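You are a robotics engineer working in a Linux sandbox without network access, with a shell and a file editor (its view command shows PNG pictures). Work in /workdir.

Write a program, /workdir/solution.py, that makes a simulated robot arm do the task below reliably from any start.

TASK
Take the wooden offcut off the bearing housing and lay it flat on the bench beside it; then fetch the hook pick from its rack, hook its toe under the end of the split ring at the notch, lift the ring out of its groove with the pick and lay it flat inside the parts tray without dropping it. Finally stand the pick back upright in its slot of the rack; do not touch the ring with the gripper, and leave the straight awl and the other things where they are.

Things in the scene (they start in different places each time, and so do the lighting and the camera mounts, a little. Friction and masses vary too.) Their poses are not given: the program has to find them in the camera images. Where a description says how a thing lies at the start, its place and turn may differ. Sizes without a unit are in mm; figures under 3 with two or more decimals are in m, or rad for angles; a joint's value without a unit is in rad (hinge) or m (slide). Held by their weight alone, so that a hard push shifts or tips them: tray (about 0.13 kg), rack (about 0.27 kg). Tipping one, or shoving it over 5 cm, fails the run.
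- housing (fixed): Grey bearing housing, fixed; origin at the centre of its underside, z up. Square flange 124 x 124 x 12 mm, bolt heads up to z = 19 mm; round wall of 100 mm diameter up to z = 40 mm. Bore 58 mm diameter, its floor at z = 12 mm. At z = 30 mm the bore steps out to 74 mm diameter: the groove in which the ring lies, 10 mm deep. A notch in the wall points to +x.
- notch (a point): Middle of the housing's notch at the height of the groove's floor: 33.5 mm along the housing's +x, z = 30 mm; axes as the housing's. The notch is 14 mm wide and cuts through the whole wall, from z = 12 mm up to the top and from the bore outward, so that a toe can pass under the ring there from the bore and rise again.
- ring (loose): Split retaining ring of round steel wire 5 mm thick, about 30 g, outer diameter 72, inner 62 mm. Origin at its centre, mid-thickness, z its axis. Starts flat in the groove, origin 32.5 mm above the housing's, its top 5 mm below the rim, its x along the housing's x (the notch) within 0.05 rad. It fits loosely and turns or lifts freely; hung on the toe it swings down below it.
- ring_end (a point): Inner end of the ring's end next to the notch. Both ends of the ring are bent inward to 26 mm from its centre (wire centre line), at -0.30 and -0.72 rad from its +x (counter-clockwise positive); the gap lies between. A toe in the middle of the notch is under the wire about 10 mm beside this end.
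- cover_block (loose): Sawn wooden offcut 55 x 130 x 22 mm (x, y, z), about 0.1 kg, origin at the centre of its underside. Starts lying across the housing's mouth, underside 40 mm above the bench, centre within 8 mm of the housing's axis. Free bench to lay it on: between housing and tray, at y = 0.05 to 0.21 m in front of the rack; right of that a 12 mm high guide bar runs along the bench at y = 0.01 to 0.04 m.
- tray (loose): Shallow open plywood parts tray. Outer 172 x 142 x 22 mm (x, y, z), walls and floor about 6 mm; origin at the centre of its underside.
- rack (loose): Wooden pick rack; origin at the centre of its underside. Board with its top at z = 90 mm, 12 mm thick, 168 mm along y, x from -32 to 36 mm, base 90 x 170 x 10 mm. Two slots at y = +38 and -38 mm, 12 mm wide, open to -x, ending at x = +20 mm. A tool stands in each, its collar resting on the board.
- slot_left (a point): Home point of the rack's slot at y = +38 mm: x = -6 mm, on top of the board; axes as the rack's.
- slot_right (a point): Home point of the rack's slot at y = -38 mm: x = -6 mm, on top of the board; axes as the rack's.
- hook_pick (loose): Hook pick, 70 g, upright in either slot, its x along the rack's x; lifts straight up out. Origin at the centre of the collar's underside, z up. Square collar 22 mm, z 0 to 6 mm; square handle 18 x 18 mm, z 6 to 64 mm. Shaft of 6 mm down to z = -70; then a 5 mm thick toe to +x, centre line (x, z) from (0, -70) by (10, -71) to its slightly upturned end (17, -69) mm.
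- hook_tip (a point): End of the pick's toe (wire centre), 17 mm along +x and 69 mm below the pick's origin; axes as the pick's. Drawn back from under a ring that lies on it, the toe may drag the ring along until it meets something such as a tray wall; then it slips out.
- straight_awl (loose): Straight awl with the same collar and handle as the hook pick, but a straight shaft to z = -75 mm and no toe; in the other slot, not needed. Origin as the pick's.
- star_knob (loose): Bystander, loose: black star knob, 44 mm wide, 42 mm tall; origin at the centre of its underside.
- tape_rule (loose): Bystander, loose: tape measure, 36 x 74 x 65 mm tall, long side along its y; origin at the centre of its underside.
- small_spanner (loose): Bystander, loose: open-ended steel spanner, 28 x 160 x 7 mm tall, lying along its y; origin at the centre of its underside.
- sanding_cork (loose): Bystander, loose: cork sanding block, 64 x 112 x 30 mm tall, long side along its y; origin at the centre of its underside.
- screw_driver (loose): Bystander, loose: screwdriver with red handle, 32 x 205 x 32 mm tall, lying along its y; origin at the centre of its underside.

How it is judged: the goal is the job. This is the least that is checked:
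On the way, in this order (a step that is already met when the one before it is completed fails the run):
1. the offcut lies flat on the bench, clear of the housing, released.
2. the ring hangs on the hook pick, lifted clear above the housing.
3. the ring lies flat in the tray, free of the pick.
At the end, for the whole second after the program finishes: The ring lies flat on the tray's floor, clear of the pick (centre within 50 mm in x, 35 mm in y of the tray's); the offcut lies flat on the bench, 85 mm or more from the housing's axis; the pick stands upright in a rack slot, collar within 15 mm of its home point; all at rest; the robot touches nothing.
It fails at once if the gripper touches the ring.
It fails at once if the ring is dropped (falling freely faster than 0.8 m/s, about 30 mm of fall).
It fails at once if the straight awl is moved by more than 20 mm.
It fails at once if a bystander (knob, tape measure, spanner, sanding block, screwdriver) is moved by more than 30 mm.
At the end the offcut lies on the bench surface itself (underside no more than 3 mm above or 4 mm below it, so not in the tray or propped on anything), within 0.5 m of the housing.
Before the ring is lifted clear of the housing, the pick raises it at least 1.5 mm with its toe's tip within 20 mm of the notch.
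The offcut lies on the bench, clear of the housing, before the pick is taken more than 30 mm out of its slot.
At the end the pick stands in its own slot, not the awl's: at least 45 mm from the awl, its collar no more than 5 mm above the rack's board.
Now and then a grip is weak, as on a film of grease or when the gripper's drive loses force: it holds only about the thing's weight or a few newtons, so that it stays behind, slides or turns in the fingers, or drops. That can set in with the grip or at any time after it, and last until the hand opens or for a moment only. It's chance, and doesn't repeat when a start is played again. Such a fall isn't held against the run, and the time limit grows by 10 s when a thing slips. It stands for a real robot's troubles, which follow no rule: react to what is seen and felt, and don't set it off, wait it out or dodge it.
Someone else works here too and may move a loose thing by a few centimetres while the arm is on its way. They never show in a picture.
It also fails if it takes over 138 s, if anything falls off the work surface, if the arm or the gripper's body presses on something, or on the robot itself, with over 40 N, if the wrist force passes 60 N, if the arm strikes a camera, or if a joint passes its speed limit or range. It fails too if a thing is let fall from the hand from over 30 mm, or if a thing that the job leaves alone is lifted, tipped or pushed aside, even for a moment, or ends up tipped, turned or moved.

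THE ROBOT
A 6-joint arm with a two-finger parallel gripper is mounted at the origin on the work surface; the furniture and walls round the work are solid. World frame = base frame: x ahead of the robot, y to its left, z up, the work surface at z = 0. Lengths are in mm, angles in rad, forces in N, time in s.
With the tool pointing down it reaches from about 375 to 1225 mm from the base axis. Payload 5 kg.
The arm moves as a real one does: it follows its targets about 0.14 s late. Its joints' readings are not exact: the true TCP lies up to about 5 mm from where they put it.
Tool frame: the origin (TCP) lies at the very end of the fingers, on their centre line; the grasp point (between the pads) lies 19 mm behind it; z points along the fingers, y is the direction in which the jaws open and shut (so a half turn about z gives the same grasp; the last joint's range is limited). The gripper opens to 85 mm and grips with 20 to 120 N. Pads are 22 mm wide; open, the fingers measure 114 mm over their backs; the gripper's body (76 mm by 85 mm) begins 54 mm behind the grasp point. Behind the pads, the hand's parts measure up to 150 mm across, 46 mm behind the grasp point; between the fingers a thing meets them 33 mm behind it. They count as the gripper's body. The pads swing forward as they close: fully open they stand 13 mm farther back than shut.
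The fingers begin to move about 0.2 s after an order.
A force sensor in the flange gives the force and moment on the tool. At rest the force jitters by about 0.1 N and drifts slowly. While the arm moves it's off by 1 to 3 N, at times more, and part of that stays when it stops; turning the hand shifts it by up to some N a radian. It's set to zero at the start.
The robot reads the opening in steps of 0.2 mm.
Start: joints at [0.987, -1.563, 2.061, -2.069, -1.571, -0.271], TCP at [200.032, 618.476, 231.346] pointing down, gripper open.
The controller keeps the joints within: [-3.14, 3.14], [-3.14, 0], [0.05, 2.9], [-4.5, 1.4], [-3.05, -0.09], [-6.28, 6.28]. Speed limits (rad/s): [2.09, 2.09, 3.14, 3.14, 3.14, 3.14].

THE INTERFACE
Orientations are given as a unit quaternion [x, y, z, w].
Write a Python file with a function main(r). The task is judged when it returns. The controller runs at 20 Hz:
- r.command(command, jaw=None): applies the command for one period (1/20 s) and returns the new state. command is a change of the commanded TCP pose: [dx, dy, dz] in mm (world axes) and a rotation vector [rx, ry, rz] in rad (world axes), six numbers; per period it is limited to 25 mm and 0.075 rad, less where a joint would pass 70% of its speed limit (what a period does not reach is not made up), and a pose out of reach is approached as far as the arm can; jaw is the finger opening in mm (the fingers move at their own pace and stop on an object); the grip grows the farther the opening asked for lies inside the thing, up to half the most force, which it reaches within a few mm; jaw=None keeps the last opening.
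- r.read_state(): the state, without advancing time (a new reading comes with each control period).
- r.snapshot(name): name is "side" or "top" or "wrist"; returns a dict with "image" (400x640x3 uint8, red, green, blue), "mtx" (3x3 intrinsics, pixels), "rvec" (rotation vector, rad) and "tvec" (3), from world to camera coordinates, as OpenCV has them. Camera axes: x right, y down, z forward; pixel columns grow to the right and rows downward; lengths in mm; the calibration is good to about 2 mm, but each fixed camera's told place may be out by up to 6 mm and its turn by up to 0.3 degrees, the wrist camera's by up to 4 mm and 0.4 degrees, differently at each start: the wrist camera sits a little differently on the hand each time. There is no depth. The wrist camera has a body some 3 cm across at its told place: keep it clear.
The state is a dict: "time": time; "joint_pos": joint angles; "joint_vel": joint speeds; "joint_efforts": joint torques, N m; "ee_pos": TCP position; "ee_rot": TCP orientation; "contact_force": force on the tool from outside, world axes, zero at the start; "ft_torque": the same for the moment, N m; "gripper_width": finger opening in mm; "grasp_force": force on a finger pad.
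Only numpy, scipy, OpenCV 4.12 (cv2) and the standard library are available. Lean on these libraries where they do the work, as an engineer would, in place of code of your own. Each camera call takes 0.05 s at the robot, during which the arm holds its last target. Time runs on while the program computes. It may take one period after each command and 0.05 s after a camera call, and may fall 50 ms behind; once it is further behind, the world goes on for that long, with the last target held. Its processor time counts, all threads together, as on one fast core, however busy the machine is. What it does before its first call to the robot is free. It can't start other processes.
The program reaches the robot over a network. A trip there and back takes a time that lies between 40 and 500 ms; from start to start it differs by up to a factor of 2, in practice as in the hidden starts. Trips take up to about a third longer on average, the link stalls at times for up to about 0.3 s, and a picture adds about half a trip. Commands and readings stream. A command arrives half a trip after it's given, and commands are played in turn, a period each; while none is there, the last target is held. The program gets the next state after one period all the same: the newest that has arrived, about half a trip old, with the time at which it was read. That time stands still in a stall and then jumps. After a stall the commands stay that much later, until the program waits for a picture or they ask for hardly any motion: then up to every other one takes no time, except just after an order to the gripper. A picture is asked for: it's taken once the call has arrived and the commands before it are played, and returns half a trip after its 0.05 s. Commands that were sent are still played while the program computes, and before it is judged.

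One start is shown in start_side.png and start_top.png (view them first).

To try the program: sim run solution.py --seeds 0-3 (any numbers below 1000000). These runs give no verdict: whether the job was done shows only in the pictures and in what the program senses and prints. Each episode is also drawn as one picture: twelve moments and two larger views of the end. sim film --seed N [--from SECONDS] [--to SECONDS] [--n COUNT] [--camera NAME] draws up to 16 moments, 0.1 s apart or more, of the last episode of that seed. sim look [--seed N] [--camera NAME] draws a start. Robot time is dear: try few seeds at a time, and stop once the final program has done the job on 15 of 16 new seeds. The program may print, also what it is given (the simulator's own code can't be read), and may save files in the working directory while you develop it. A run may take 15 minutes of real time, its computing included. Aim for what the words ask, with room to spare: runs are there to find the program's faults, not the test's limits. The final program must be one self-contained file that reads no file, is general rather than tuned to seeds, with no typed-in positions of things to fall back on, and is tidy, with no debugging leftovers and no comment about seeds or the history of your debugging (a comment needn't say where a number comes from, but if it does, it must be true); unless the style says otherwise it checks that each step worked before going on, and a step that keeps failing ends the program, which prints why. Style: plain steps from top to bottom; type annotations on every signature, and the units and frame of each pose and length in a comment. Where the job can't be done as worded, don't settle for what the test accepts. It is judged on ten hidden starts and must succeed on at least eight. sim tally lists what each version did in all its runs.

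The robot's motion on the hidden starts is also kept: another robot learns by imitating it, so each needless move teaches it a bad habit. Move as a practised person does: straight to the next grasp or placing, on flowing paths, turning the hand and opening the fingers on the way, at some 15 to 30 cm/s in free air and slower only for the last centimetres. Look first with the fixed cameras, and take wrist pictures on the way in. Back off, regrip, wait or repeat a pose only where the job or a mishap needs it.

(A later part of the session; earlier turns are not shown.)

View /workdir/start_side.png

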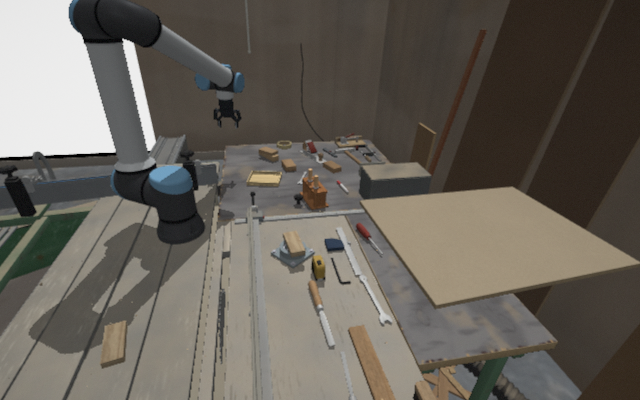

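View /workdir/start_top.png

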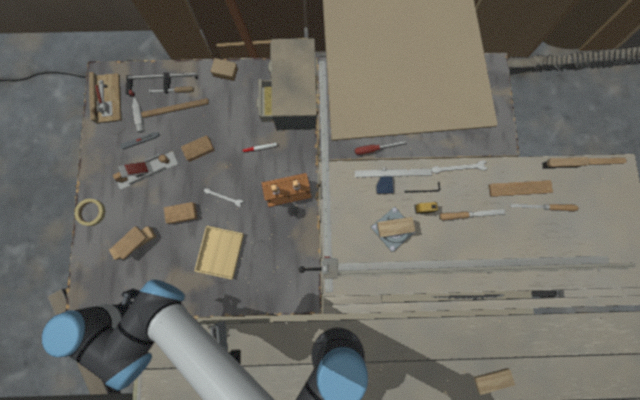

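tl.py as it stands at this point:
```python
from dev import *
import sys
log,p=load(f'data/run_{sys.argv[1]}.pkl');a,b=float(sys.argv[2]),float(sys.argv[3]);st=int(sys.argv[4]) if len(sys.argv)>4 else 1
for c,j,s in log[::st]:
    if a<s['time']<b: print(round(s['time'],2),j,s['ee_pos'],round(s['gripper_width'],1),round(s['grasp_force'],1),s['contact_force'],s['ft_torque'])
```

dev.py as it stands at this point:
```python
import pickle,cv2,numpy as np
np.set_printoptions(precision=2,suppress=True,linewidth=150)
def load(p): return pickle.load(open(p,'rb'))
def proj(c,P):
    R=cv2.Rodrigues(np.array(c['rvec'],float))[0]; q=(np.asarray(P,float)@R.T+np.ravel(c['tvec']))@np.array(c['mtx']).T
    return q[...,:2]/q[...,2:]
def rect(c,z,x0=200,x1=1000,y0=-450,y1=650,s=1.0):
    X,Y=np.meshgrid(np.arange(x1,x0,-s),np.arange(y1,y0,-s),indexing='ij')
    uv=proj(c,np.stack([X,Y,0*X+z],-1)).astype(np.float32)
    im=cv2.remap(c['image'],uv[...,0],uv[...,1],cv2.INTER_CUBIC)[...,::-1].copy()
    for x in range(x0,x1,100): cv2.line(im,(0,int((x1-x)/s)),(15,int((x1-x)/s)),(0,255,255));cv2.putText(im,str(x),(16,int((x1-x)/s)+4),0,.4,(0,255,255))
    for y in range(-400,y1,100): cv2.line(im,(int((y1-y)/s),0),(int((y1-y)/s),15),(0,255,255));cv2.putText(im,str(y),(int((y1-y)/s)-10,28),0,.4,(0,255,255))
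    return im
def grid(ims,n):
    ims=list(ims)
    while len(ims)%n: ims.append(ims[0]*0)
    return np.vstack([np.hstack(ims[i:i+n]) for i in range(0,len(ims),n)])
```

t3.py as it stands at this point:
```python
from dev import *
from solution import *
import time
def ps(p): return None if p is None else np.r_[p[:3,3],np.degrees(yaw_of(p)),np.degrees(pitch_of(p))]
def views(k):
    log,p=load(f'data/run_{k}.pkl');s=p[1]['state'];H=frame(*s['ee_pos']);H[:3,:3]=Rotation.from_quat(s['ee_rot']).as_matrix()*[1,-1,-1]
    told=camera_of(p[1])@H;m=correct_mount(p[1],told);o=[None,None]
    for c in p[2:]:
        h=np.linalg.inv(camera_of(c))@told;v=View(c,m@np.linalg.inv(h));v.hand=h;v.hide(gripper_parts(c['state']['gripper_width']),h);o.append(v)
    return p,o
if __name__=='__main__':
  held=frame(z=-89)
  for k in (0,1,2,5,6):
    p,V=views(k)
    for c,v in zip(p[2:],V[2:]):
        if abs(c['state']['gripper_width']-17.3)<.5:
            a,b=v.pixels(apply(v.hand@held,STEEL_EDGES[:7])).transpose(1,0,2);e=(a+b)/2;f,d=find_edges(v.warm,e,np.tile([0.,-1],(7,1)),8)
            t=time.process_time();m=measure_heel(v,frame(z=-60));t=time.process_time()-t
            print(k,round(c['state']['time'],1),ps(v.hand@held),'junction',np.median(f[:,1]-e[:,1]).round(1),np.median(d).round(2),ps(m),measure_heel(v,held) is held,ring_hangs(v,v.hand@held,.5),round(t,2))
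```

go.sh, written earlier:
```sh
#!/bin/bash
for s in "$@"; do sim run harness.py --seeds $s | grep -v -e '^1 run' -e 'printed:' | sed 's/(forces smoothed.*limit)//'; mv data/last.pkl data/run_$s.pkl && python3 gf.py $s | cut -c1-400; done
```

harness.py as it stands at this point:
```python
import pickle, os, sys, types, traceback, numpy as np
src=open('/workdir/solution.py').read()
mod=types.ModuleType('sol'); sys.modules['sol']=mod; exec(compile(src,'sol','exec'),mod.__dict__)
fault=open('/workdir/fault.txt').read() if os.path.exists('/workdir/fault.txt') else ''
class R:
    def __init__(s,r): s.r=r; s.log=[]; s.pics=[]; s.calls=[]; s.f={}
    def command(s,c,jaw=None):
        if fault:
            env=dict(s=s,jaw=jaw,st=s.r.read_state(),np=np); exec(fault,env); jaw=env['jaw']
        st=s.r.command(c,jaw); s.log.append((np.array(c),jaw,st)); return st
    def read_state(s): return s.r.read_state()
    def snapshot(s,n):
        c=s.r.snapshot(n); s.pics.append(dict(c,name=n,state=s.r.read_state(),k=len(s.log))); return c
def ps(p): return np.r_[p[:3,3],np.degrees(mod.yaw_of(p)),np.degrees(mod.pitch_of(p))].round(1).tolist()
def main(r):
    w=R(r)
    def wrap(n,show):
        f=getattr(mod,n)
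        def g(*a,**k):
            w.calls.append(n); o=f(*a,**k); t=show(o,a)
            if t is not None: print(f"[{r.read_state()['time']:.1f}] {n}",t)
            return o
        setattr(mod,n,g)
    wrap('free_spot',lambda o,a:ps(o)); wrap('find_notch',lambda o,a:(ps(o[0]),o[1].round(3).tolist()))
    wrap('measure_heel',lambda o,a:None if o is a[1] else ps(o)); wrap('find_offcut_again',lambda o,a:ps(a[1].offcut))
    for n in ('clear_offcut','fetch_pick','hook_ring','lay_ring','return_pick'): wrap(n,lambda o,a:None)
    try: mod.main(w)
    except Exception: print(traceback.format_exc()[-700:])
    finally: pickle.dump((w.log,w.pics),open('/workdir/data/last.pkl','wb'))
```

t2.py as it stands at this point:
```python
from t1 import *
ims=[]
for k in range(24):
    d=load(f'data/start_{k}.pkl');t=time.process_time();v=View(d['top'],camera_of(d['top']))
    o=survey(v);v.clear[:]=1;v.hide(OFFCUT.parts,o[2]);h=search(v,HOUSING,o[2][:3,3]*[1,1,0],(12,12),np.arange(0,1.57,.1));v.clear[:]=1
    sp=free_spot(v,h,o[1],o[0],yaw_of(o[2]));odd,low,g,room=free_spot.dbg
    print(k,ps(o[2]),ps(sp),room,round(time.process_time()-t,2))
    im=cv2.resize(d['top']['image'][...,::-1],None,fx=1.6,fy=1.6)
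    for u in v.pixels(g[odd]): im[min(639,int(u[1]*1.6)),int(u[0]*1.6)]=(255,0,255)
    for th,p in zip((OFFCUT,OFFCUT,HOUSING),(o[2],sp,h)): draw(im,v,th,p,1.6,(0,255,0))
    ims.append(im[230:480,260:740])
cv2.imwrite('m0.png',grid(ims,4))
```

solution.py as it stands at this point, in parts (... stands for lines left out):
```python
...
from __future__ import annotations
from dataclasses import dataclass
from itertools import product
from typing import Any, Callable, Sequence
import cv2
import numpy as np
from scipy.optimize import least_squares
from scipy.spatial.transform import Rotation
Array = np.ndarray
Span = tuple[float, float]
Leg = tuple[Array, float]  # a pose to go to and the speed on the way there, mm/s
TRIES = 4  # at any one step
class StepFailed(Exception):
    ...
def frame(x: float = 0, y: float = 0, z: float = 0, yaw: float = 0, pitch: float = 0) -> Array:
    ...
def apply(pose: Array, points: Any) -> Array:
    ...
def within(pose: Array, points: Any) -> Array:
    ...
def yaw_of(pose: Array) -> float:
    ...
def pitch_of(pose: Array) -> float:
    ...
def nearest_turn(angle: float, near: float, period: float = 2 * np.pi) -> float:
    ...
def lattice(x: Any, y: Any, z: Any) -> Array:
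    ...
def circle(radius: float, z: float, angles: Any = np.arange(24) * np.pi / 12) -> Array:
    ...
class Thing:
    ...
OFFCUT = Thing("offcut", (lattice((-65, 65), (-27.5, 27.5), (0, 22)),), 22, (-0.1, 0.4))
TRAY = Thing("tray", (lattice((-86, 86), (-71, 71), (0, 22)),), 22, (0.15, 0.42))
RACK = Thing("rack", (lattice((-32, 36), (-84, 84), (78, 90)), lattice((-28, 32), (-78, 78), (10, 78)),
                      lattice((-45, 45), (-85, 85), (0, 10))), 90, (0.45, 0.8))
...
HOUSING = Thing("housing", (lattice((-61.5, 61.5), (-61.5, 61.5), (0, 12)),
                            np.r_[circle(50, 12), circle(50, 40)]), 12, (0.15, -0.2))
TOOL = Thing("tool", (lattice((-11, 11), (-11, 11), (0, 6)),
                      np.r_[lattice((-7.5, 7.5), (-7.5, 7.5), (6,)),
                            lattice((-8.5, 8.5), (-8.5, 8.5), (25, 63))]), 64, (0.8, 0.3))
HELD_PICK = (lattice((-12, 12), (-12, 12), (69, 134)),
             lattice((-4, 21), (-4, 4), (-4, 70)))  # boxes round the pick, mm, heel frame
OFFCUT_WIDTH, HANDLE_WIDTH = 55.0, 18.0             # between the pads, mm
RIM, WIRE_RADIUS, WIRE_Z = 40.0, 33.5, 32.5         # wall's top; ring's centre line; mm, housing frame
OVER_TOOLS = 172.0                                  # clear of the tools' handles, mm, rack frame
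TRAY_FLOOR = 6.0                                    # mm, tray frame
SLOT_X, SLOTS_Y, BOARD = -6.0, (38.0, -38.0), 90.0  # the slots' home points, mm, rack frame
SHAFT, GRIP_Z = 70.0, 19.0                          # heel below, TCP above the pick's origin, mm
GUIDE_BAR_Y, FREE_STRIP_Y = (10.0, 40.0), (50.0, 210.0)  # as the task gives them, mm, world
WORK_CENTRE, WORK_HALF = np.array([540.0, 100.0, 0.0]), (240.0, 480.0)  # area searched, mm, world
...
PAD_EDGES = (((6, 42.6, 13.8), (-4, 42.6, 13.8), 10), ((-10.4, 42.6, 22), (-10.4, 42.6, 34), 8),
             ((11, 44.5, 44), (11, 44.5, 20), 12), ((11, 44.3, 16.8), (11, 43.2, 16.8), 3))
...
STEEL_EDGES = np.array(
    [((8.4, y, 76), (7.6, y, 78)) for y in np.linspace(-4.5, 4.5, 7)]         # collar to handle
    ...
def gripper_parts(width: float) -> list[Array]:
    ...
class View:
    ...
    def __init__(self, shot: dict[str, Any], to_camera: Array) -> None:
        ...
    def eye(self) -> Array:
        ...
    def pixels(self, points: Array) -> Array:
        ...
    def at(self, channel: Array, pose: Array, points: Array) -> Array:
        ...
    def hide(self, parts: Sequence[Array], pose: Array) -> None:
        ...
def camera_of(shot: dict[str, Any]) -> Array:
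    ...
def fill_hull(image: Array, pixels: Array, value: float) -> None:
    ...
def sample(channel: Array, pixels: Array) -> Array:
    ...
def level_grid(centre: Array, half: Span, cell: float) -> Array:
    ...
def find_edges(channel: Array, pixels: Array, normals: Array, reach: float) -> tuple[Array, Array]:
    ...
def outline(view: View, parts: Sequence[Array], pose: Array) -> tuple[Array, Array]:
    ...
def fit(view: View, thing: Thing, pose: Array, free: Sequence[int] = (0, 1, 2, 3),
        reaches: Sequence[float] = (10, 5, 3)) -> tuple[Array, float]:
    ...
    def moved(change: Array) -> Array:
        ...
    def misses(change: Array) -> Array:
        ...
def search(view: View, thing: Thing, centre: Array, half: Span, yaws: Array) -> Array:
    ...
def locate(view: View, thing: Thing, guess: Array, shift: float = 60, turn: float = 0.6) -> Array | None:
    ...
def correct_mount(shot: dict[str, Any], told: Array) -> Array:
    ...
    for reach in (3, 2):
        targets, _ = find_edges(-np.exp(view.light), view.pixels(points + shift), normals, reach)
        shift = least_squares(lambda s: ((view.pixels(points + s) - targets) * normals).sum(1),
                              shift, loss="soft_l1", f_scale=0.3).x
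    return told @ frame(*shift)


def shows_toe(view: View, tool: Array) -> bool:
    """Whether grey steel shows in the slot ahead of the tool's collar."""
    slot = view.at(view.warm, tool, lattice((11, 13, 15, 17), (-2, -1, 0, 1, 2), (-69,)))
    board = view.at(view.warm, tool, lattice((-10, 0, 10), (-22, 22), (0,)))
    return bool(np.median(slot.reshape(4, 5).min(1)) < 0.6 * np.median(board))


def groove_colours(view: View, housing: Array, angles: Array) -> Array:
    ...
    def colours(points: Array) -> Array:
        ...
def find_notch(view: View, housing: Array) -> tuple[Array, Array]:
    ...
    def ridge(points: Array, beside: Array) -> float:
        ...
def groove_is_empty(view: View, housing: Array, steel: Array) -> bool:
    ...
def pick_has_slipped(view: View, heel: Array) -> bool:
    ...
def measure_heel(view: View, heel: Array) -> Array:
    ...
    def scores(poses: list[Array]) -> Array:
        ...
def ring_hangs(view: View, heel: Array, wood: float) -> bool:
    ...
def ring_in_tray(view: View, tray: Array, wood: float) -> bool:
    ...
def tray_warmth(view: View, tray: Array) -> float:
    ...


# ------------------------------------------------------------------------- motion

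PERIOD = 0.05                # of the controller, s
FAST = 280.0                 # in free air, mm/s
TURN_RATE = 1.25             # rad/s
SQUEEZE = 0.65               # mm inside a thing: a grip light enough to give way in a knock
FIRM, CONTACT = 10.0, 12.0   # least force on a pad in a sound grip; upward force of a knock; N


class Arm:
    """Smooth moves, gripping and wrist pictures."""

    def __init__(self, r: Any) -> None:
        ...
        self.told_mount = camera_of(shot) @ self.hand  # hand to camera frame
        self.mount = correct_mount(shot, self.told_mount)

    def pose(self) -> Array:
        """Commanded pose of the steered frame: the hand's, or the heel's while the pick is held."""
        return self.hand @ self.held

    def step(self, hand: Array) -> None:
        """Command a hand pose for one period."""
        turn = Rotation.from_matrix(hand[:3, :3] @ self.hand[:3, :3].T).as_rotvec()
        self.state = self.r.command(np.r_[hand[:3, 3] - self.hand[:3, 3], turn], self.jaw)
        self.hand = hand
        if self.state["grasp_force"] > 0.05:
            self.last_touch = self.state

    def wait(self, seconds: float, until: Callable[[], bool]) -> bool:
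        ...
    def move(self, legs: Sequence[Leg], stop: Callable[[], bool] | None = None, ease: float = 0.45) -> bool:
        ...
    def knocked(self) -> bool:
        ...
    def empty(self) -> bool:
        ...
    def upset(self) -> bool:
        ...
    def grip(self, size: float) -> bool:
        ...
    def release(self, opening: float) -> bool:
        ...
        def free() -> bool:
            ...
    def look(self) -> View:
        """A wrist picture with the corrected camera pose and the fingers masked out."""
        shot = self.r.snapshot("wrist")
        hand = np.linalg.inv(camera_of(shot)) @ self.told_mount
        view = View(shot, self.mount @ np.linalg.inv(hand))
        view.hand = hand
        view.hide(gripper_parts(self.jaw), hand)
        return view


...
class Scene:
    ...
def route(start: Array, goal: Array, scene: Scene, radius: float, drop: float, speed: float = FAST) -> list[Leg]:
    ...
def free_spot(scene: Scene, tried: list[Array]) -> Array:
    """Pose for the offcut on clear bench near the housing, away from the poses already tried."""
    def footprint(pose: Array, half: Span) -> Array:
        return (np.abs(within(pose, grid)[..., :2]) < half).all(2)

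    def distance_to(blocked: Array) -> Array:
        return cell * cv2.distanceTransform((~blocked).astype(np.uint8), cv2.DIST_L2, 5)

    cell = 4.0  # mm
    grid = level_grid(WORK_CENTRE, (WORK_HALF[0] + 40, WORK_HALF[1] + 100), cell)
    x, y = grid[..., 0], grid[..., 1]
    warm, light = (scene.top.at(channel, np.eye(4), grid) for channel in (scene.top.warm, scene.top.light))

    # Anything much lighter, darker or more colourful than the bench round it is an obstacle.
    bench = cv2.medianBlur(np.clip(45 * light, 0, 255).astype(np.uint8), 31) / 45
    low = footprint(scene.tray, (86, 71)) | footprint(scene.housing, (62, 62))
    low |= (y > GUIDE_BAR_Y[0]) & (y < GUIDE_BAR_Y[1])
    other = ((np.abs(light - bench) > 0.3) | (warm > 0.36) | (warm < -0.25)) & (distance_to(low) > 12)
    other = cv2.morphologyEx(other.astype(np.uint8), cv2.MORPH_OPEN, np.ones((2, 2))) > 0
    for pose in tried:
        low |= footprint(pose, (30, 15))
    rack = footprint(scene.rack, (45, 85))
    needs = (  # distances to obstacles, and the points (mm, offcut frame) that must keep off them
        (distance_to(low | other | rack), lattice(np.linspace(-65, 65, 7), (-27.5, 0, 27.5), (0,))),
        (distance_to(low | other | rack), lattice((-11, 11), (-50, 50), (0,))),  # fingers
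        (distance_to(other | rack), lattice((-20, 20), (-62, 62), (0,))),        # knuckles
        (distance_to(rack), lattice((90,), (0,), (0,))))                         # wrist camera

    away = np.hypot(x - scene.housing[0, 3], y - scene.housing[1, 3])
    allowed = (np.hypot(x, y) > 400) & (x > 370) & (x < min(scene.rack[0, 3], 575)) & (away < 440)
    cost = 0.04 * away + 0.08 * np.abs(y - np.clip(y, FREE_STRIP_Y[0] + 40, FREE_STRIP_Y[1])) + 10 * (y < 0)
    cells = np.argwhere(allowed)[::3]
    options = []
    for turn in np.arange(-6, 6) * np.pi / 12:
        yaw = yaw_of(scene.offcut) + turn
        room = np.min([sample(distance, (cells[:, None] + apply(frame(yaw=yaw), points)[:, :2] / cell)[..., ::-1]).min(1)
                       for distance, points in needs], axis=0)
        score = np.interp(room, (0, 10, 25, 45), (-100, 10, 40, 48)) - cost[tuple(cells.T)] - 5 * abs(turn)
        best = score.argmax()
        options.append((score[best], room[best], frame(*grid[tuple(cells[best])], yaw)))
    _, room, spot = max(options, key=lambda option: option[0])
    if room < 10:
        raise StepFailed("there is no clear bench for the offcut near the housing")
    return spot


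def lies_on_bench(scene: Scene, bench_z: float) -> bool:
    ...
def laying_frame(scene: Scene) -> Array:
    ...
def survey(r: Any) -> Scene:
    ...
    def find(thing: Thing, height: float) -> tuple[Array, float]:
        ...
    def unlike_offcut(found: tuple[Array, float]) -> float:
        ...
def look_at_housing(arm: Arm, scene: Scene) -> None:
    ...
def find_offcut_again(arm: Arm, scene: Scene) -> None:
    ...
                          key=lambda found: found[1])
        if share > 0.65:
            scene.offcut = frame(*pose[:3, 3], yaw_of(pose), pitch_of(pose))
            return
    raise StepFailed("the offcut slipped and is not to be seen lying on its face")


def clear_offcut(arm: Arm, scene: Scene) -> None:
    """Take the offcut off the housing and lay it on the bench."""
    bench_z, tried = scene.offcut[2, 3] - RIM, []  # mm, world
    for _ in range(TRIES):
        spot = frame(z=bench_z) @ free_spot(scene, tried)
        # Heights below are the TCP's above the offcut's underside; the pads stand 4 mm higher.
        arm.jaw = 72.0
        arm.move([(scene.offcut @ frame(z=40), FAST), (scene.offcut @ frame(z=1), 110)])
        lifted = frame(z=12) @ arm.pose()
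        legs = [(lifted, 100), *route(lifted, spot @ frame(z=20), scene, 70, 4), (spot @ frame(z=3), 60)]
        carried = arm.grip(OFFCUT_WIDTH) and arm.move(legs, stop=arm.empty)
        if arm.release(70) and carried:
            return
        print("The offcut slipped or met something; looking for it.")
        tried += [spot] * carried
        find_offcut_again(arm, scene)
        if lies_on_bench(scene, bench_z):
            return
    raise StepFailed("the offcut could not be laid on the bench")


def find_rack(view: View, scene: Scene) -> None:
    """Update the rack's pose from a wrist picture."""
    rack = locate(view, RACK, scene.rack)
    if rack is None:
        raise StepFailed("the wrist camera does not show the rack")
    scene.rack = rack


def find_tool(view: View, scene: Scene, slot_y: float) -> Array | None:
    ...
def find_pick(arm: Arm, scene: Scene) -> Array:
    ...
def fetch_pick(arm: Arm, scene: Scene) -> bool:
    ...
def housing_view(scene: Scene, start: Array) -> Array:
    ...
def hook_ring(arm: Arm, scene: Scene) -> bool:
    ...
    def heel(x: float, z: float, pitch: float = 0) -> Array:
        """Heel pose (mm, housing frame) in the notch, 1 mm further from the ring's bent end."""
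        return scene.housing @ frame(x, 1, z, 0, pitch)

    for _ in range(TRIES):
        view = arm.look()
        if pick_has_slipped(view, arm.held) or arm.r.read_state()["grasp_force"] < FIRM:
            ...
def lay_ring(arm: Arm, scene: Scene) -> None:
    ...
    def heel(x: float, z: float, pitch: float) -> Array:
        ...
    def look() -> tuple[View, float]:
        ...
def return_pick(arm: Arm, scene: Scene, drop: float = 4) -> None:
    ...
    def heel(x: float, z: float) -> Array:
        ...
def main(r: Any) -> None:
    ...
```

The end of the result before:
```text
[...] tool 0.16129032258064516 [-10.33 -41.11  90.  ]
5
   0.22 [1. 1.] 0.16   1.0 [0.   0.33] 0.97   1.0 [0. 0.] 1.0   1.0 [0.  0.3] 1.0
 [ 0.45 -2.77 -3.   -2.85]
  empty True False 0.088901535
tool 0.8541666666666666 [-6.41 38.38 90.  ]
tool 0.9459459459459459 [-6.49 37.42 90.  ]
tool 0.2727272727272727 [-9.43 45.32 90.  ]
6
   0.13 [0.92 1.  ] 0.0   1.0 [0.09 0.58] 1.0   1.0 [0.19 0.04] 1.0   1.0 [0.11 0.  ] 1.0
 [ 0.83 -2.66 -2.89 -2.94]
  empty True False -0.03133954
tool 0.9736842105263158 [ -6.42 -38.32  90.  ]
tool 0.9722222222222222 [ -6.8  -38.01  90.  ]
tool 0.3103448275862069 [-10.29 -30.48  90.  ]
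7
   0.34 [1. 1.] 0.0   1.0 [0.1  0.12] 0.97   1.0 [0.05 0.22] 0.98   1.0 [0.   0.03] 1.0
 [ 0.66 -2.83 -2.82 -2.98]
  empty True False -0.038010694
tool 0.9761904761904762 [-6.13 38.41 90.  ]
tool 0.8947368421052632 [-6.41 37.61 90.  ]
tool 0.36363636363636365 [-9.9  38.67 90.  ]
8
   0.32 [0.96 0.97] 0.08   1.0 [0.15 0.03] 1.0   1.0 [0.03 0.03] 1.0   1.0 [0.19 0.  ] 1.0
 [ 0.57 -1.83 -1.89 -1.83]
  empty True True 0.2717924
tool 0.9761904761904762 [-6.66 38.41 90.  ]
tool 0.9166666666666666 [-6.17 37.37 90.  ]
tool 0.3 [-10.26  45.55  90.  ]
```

```bash
cd /workdir; sed -i '/#DBG/d' solution.py; sed -i 's/o\[1\].round(3).tolist()/o[1].astype(float).round(3).tolist()/' harness.py; ./go.sh 9 10 11 12 13 14 15 16
```

```text
seed 9: ran (36.43 s, 0.44 s of it while the program computed)
  peaks : {'wrist_N': 3.28, 'joint_speed': 0.43}; upsets: ['tray was moved 22 mm at 9.4 s']
    [5.4] free_spot [420.0, 152.0, 0.0, 116.3, 0.0]
    [18.0] find_notch ([462.9, -222.4, 0.9, 41.4, -0.0], [0.042, 0.036])
    Done: the offcut is on the bench, the ring in the tray and the pick in its slot.
seed 9 drawn, picture: /workdir/pics/film_39_9.png
9 1.12:0.0/85.4 7.02:13.5/54.8 7.06:16.9/54.6 10.06:0.0/59.3 14.81:19.3/17.8 33.58:0.0/22.6
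seed 10: ran (33.18 s, 0.48 s of it while the program computed)
  peaks : {'wrist_N': 3.33, 'joint_speed': 0.48}
    [3.6] free_spot [448.0, 204.0, 0.0, 19.1, 0.0]
    [14.4] find_notch ([480.6, 374.9, 1.1, -52.1, -0.0], [0.005, -0.051])
    Done: the offcut is on the bench, the ring in the tray and the pick in its slot.
seed 10 drawn, picture: /workdir/pics/film_40_10.png
10 1.26:0.0/85.4 5.33:9.3/54.8 5.38:16.8/54.6 7.67:0.0/58.3 11.55:2.2/17.8 11.62:19.7/17.8 30.24:0.0/19.1
seed 11: ran (32.05 s, 0.49 s of it while the program computed)
  peaks : {'wrist_N': 3.99, 'joint_speed': 0.49}
    [3.5] free_spot [372.0, 392.0, 0.0, 37.9, 0.0]
    [14.1] find_notch ([405.6, 236.4, 1.6, -70.2, -0.0], [0.087, -0.06])
    Done: the offcut is on the bench, the ring in the tray and the pick in its slot.
seed 11 drawn, picture: /workdir/pics/film_41_11.png
11 0.96:0.0/85.4 5.02:8.6/54.8 5.04:16.1/54.6 7.21:0.0/58.3 11.99:19.4/17.8 29.37:0.0/21.3
seed 12: ran (35.72 s, 0.47 s of it while the program computed)
  peaks : {'wrist_N': 3.54, 'joint_speed': 0.41}
    [4.9] free_spot [432.0, 168.0, 0.0, 53.9, 0.0]
    [17.2] find_notch ([476.9, -182.9, 0.9, -47.8, -0.0], [0.046, 0.08])
    Done: the offcut is on the bench, the ring in the tray and the pick in its slot.
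seed 12 drawn, picture: /workdir/pics/film_42_12.png
12 0.92:0.0/85.4 6.41:9.1/54.8 6.46:16.8/54.6 9.30:0.0/58.3 14.22:15.2/17.8 14.27:19.7/17.8 32.92:0.0/21.3
seed 13: ran (37.38 s, 0.53 s of it while the program computed)
  peaks : {'wrist_N': 3.32, 'joint_speed': 0.42}; upsets: ['tray was moved 32 mm at 25.6 s']
    [5.2] free_spot [428.0, 176.0, 0.0, 37.2, 0.0]
    [18.4] find_notch ([451.8, -232.8, 1.3, -35.5, -0.0], [0.049, 0.018])
    Done: the offcut is on the bench, the ring in the tray and the pick in its slot.
seed 13 drawn, picture: /workdir/pics/film_43_13.png
13 1.02:0.0/85.4 6.77:15.4/54.6 9.85:0.0/57.0 14.81:0.4/18.5 14.87:19.7/17.8 34.61:0.0/19.1
seed 14: stopped at 7.87 s: the force at the wrist passed 60 N (7.87 s, 0.24 s of it while the program computed)
  peaks : {'wrist_N': 61.14, 'joint_speed': 0.35}
    [4.6] free_spot [376.0, -248.0, 0.0, -38.9, 0.0]
seed 14 drawn, picture: /workdir/pics/film_44_14.png
14 0.92:0.0/85.4 6.12:9.4/54.8 6.17:16.8/54.6
seed 15: ran (36.74 s, 0.47 s of it while the program computed)
  peaks : {'wrist_N': 3.27, 'joint_speed': 0.4}
    [3.5] free_spot [372.0, 244.0, 0.0, 10.5, 0.0]
    [16.1] find_notch ([530.2, 435.5, 0.3, -67.8, -0.0], [0.09, -0.074])
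    Done: the offcut is on the bench, the ring in the tray and the pick in its slot.
seed 15 drawn, picture: /workdir/pics/film_45_15.png
15 1.15:0.0/85.4 5.17:1.5/55.0 5.22:16.8/54.6 7.96:0.1/55.3 8.01:0.0/61.7 13.09:0.4/19.1 13.13:19.4/17.8 33.90:0.0/21.3
seed 16: ran (36.49 s, 0.5 s of it while the program computed)
  peaks : {'wrist_N': 3.68, 'joint_speed': 0.42}; upsets: ['tray was moved 20 mm at 2.1 s']
    [5.0] free_spot [444.0, 172.0, 0.0, 98.7, 0.0]
    [18.5] find_notch ([443.9, -159.5, 0.9, -22.6, -0.0], [0.031, 0.075])
    Done: the offcut is on the bench, the ring in the tray and the pick in its slot.
seed 16 drawn, picture: /workdir/pics/film_46_16.png
16 1.04:0.0/85.4 6.62:13.3/54.8 6.66:16.7/54.6 9.42:0.0/59.3 15.10:19.3/17.8 33.74:0.0/22.6
```

View /workdir/pics/film_44_14.png

```bash
cd /workdir; python3 tl.py 14 7.2 9; python3 -c "
from dev import *
for k in (3,4,7,8,9,10,11,12,13,15,16):
  log,p=load(f'data/run_{k}.pkl')
  Q=np.array([s['joint_pos'] for c,j,s in log]);P=np.array([s['ee_pos'] for c,j,s in log]);C=np.cumsum([c[:3] for c,j,s in log],0)+p[0]['state']['ee_pos']
  print(k,'q3max',Q[:,2].max().round(2),'q5',Q[:,4].min().round(2),Q[:,4].max().round(2),'rmin',np.hypot(P[:,0],P[:,1]).min().round(),'sync',np.linalg.norm(C[-1]-p[-1]['state']['ee_pos']).round(2),'vmax',max(np.linalg.norm(c[:3]) for c,j,s in log).round(1)*20)
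"
```

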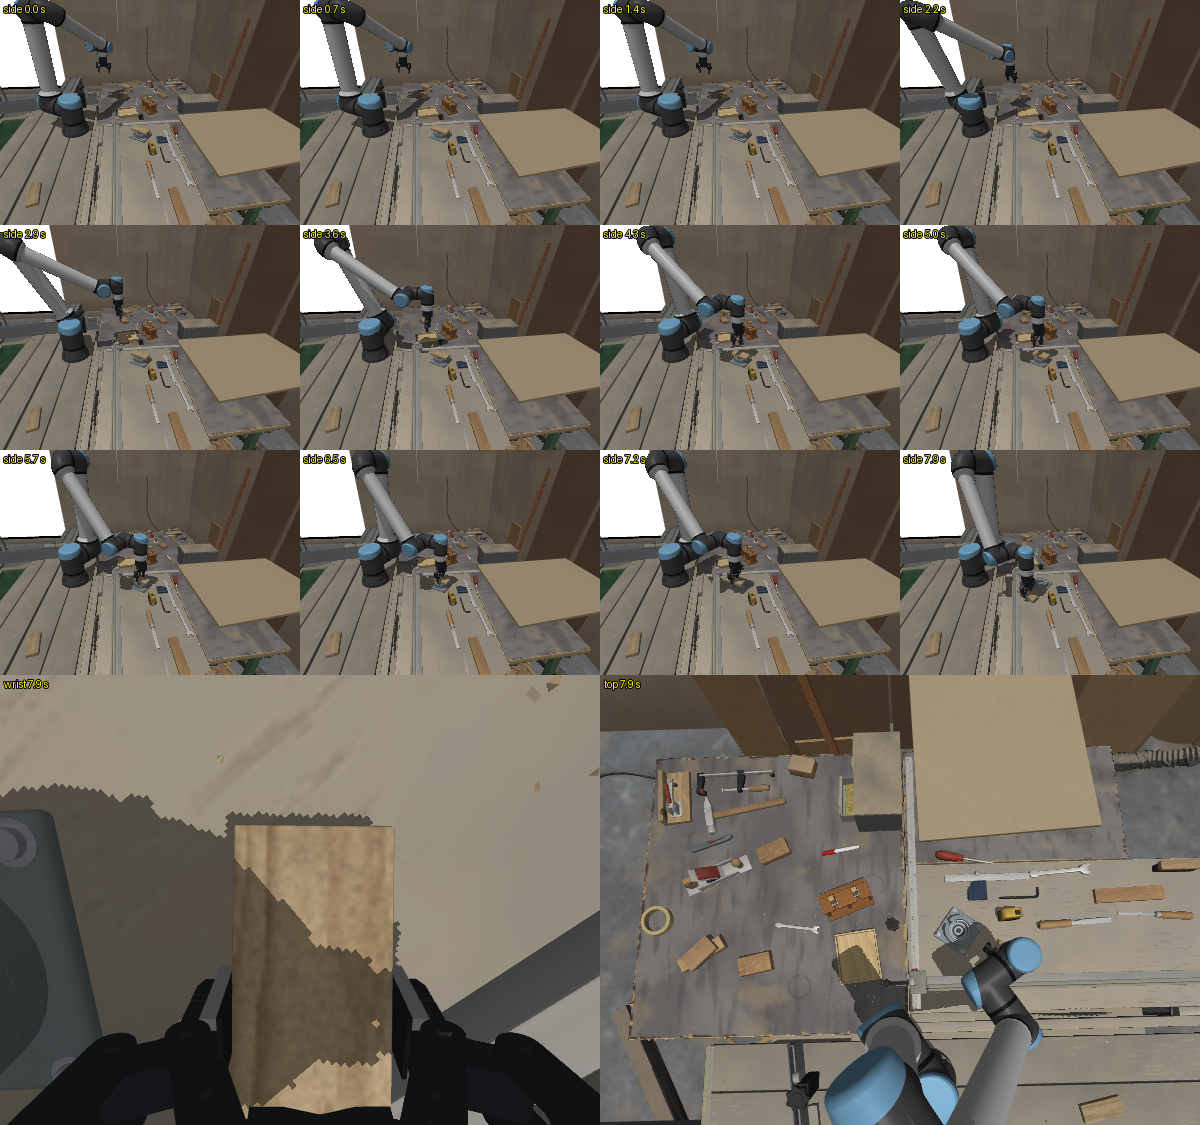

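```text
7.22 54.35 [ 429.07 -185.03   73.79] 54.6 16.9 [ 0.29  2.04 -1.22] [-0.   -0.01  0.02]
7.27 54.35 [ 421.73 -193.83   73.84] 54.6 16.9 [-0.51  0.09 -1.86] [-0.04  0.02  0.  ]
7.33 54.35 [ 411.62 -206.08   73.62] 54.6 16.9 [-0.77  2.26  0.35] [-0.09  0.05  0.01]
7.38 54.35 [ 403.34 -216.04   72.67] 54.6 16.9 [-0.29  1.51 -0.05] [-0.13  0.09  0.01]
7.42 54.35 [ 395.89 -225.09   70.49] 54.6 16.9 [-0.61 -0.26 -0.24] [-0.17  0.13  0.01]
7.47 54.35 [ 389.59 -232.73   66.48] 54.6 16.9 [-1.68  0.73  0.79] [-0.2   0.15  0.02]
7.52 54.35 [ 385.41 -237.82   61.66] 54.6 16.9 [-1.62  0.18 -0.12] [-0.21  0.14  0.03]
7.58 54.35 [ 381.19 -242.84   52.88] 54.6 16.9 [-0.76  1.15 -0.73] [-0.19  0.13  0.01]
7.62 54.35 [ 378.91 -245.4    44.3 ] 54.6 16.9 [-1.54  1.95 -1.25] [-0.15  0.09  0.01]
7.67 54.35 [ 377.54 -246.78   35.79] 54.6 17.6 [-0.02  1.78  3.51] [-0.03  0.05 -0.  ]
7.72 54.35 [ 376.95 -247.67   28.35] 54.6 18.1 [2.63 1.63 3.11] [-0.07 -0.37 -0.  ]
3 q3max 2.63 q5 -1.71 -1.24 rmin 377.0 sync 0.07 vmax 280.0
4 q3max 2.64 q5 -1.91 -1.41 rmin 419.0 sync 0.16 vmax 280.0
7 q3max 2.6 q5 -1.7 -1.46 rmin 399.0 sync 0.04 vmax 280.0
8 q3max 2.63 q5 -1.77 -1.32 rmin 371.0 sync 0.05 vmax 280.0
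9 q3max 2.61 q5 -1.58 -1.23 rmin 399.0 sync 0.08 vmax 280.0
10 q3max 2.63 q5 -1.92 -1.3 rmin 402.0 sync 0.07 vmax 280.0
11 q3max 2.65 q5 -1.92 -1.38 rmin 393.0 sync 0.12 vmax 280.0
12 q3max 2.58 q5 -1.82 -1.33 rmin 399.0 sync 0.16 vmax 280.0
13 q3max 2.59 q5 -1.83 -1.31 rmin 399.0 sync 0.13 vmax 280.0
15 q3max 2.61 q5 -1.92 -1.32 rmin 434.0 sync 0.19 vmax 280.0
16 q3max 2.64 q5 -1.69 -1.42 rmin 372.0 sync 0.47 vmax 280.0
```

```bash
cd /workdir; python3 - <<'E'
s=open('solution.py').read()
s=s.replace("""    other = ((np.abs(light - bench) > 0.3) | (warm > 0.36) | (warm < -0.25)) & (distance_to(low) > 12)
    other = cv2.morphologyEx(other.astype(np.uint8), cv2.MORPH_OPEN, np.ones((2, 2))) > 0
""","""    other = (np.abs(light - bench) > 0.3) | (warm > 0.36) | (warm < -0.25)
    beige = y < GUIDE_BAR_Y[0]  # right of the bar, bare metal shows only by being greyer
    other |= beige & (warm < np.median(warm[beige]) - 0.05)
    other &= distance_to(low) > 12
    other = cv2.morphologyEx(other.astype(np.uint8), cv2.MORPH_OPEN, np.ones((2, 2))) > 0
    free_spot.dbg = other, grid #DBG
""")
s=s.replace("SQUEEZE = 0.65               # mm inside a thing: a grip light enough to give way in a knock","SQUEEZE = 0.95               # mm inside a thing: about 25 N, so that it gives way in a knock")
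s=s.replace("FIRM, CONTACT = 10.0, 12.0","FIRM, CONTACT = 15.0, 12.0")
a=s.index("def clear_offcut");b=s.index("def find_rack")
s=s[:a]+'''def carry_offcut(arm: Arm, scene: Scene, spot: Array) -> bool:
    """Grip the offcut and lower it to just over the spot; False if it is lost on the way."""
    # With the TCP 1 mm above the offcut's underside, the half-open pads end 5 mm above it.
    arm.jaw = 72.0
    arm.move([(scene.offcut @ frame(z=40), FAST), (scene.offcut @ frame(z=1), 110)])
    if not arm.grip(OFFCUT_WIDTH):
        return False
    arm.held = frame(z=-1)
    lifted = frame(z=12) @ arm.pose()
    if not arm.move([(lifted, 100), *route(lifted, spot @ frame(z=36), scene, 70, 4)], stop=arm.empty):
        return False
    arm.held = measure_offcut(arm.look(), arm.held)
    return not arm.empty() and arm.move([(spot @ frame(z=12), 120), (spot @ frame(z=2.5), 45)], stop=arm.upset)


def clear_offcut(arm: Arm, scene: Scene) -> None:
    """Take the offcut off the housing and lay it on the bench."""
    bench_z, tried = scene.offcut[2, 3] - RIM, []  # mm, world
    for _ in range(TRIES):
        spot = frame(z=bench_z) @ free_spot(scene, tried)
        carried = carry_offcut(arm, scene, spot)
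        if arm.knocked():
            tried.append(spot)
        if arm.release(70) and carried:
            return
        print("The offcut slipped or met something; looking for it.")
        find_offcut_again(arm, scene)
        if lies_on_bench(scene, bench_z):
            return
    raise StepFailed("the offcut could not be laid on the bench")


'''+s[b:]
s=s.replace('''def shows_toe(''','''def measure_offcut(view: View, held: Array) -> Array:
    """The held offcut's pose in the hand frame; `held` itself unless it has slid or swung."""
    guesses = [view.hand @ frame(z=12, pitch=swing) @ frame(z=-12 - slide) @ held
               for slide, swing in ((0, 0), (8, 0), (4, 0.2), (4, -0.2), (4, 0.45), (4, -0.45))]
    for guess in guesses:
        pose, share = fit(view, OFFCUT, guess, (0, 2, 4), (16, 8, 5, 3))
        print('   offcut in hand', share, within(view.hand, pose[:3, 3]), pitch_of(pose)) #DBG
        if share > 0.9:
            seen = np.linalg.inv(view.hand) @ pose
            ends = lattice((-65, 65), (0,), (0,))
            return seen if np.abs(apply(seen, ends) - apply(held, ends))[:, 2].max() > 2 else held
    return held


def shows_toe(''')
s=s.replace("""        shot = self.r.snapshot("wrist")
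        hand = np""","""        shot = self.r.snapshot("wrist")
        self.feel(self.r.read_state())
        hand = np""")
s=s.replace("""        self.state = self.r.command(np.r_[hand[:3, 3] - self.hand[:3, 3], turn], self.jaw)
        self.hand = hand
        if self.state["grasp_force"] > 0.05:
            self.last_touch = self.state
""","""        self.feel(self.r.command(np.r_[hand[:3, 3] - self.hand[:3, 3], turn], self.jaw))
        self.hand = hand
""").replace('''    def step(self, hand''','''    def feel(self, state: dict[str, Any]) -> None:
        """Take in a new reading."""
        self.state = state
        if state["grasp_force"] > 0.05:
            self.last_touch = state

    def step(self, hand''').replace('arm.r.read_state()["grasp_force"]','arm.state["grasp_force"]')
s=s.replace("the hand's, or the heel's while the pick is held.","the hand's, the held offcut's or the heel's.")
open('solution.py','w').write(s)
E
cat > t2.py <<'E'
from dev import *
from solution import *
from t3 import ps
def draw(im,v,th,pose,s=1,col=(0,0,255)):
    p,n=outline(v,th.parts,pose)
    for u in v.pixels(apply(pose,p)): cv2.circle(im,(round((u[0]+.5)*s-.5),round((u[1]+.5)*s-.5)),1,col,-1)
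ims=[]
for k in range(24):
    d=load(f'data/start_{k}.pkl');sc=survey(type('r',(),{'snapshot':lambda s,n:d['top']})());v=sc.top
    v.clear[:]=1;v.hide(OFFCUT.parts,sc.offcut);sc.housing=search(v,HOUSING,sc.housing[:3,3],(12,12),np.arange(0,1.57,.1));v.clear[:]=1
    sp=free_spot(sc,[]);odd,g=free_spot.dbg
    im=cv2.resize(d['top']['image'][...,::-1],None,fx=1.6,fy=1.6)
    for u in v.pixels(g[odd]): im[min(639,int(u[1]*1.6)),int(u[0]*1.6)]=(255,0,255)
    draw(im,v,OFFCUT,sp,1.6,(0,255,0))
    ims.append(im[230:480,260:740])
cv2.imwrite('m0.png',grid(ims,4))
E
python3 t2.py
```

View /workdir/m0.png

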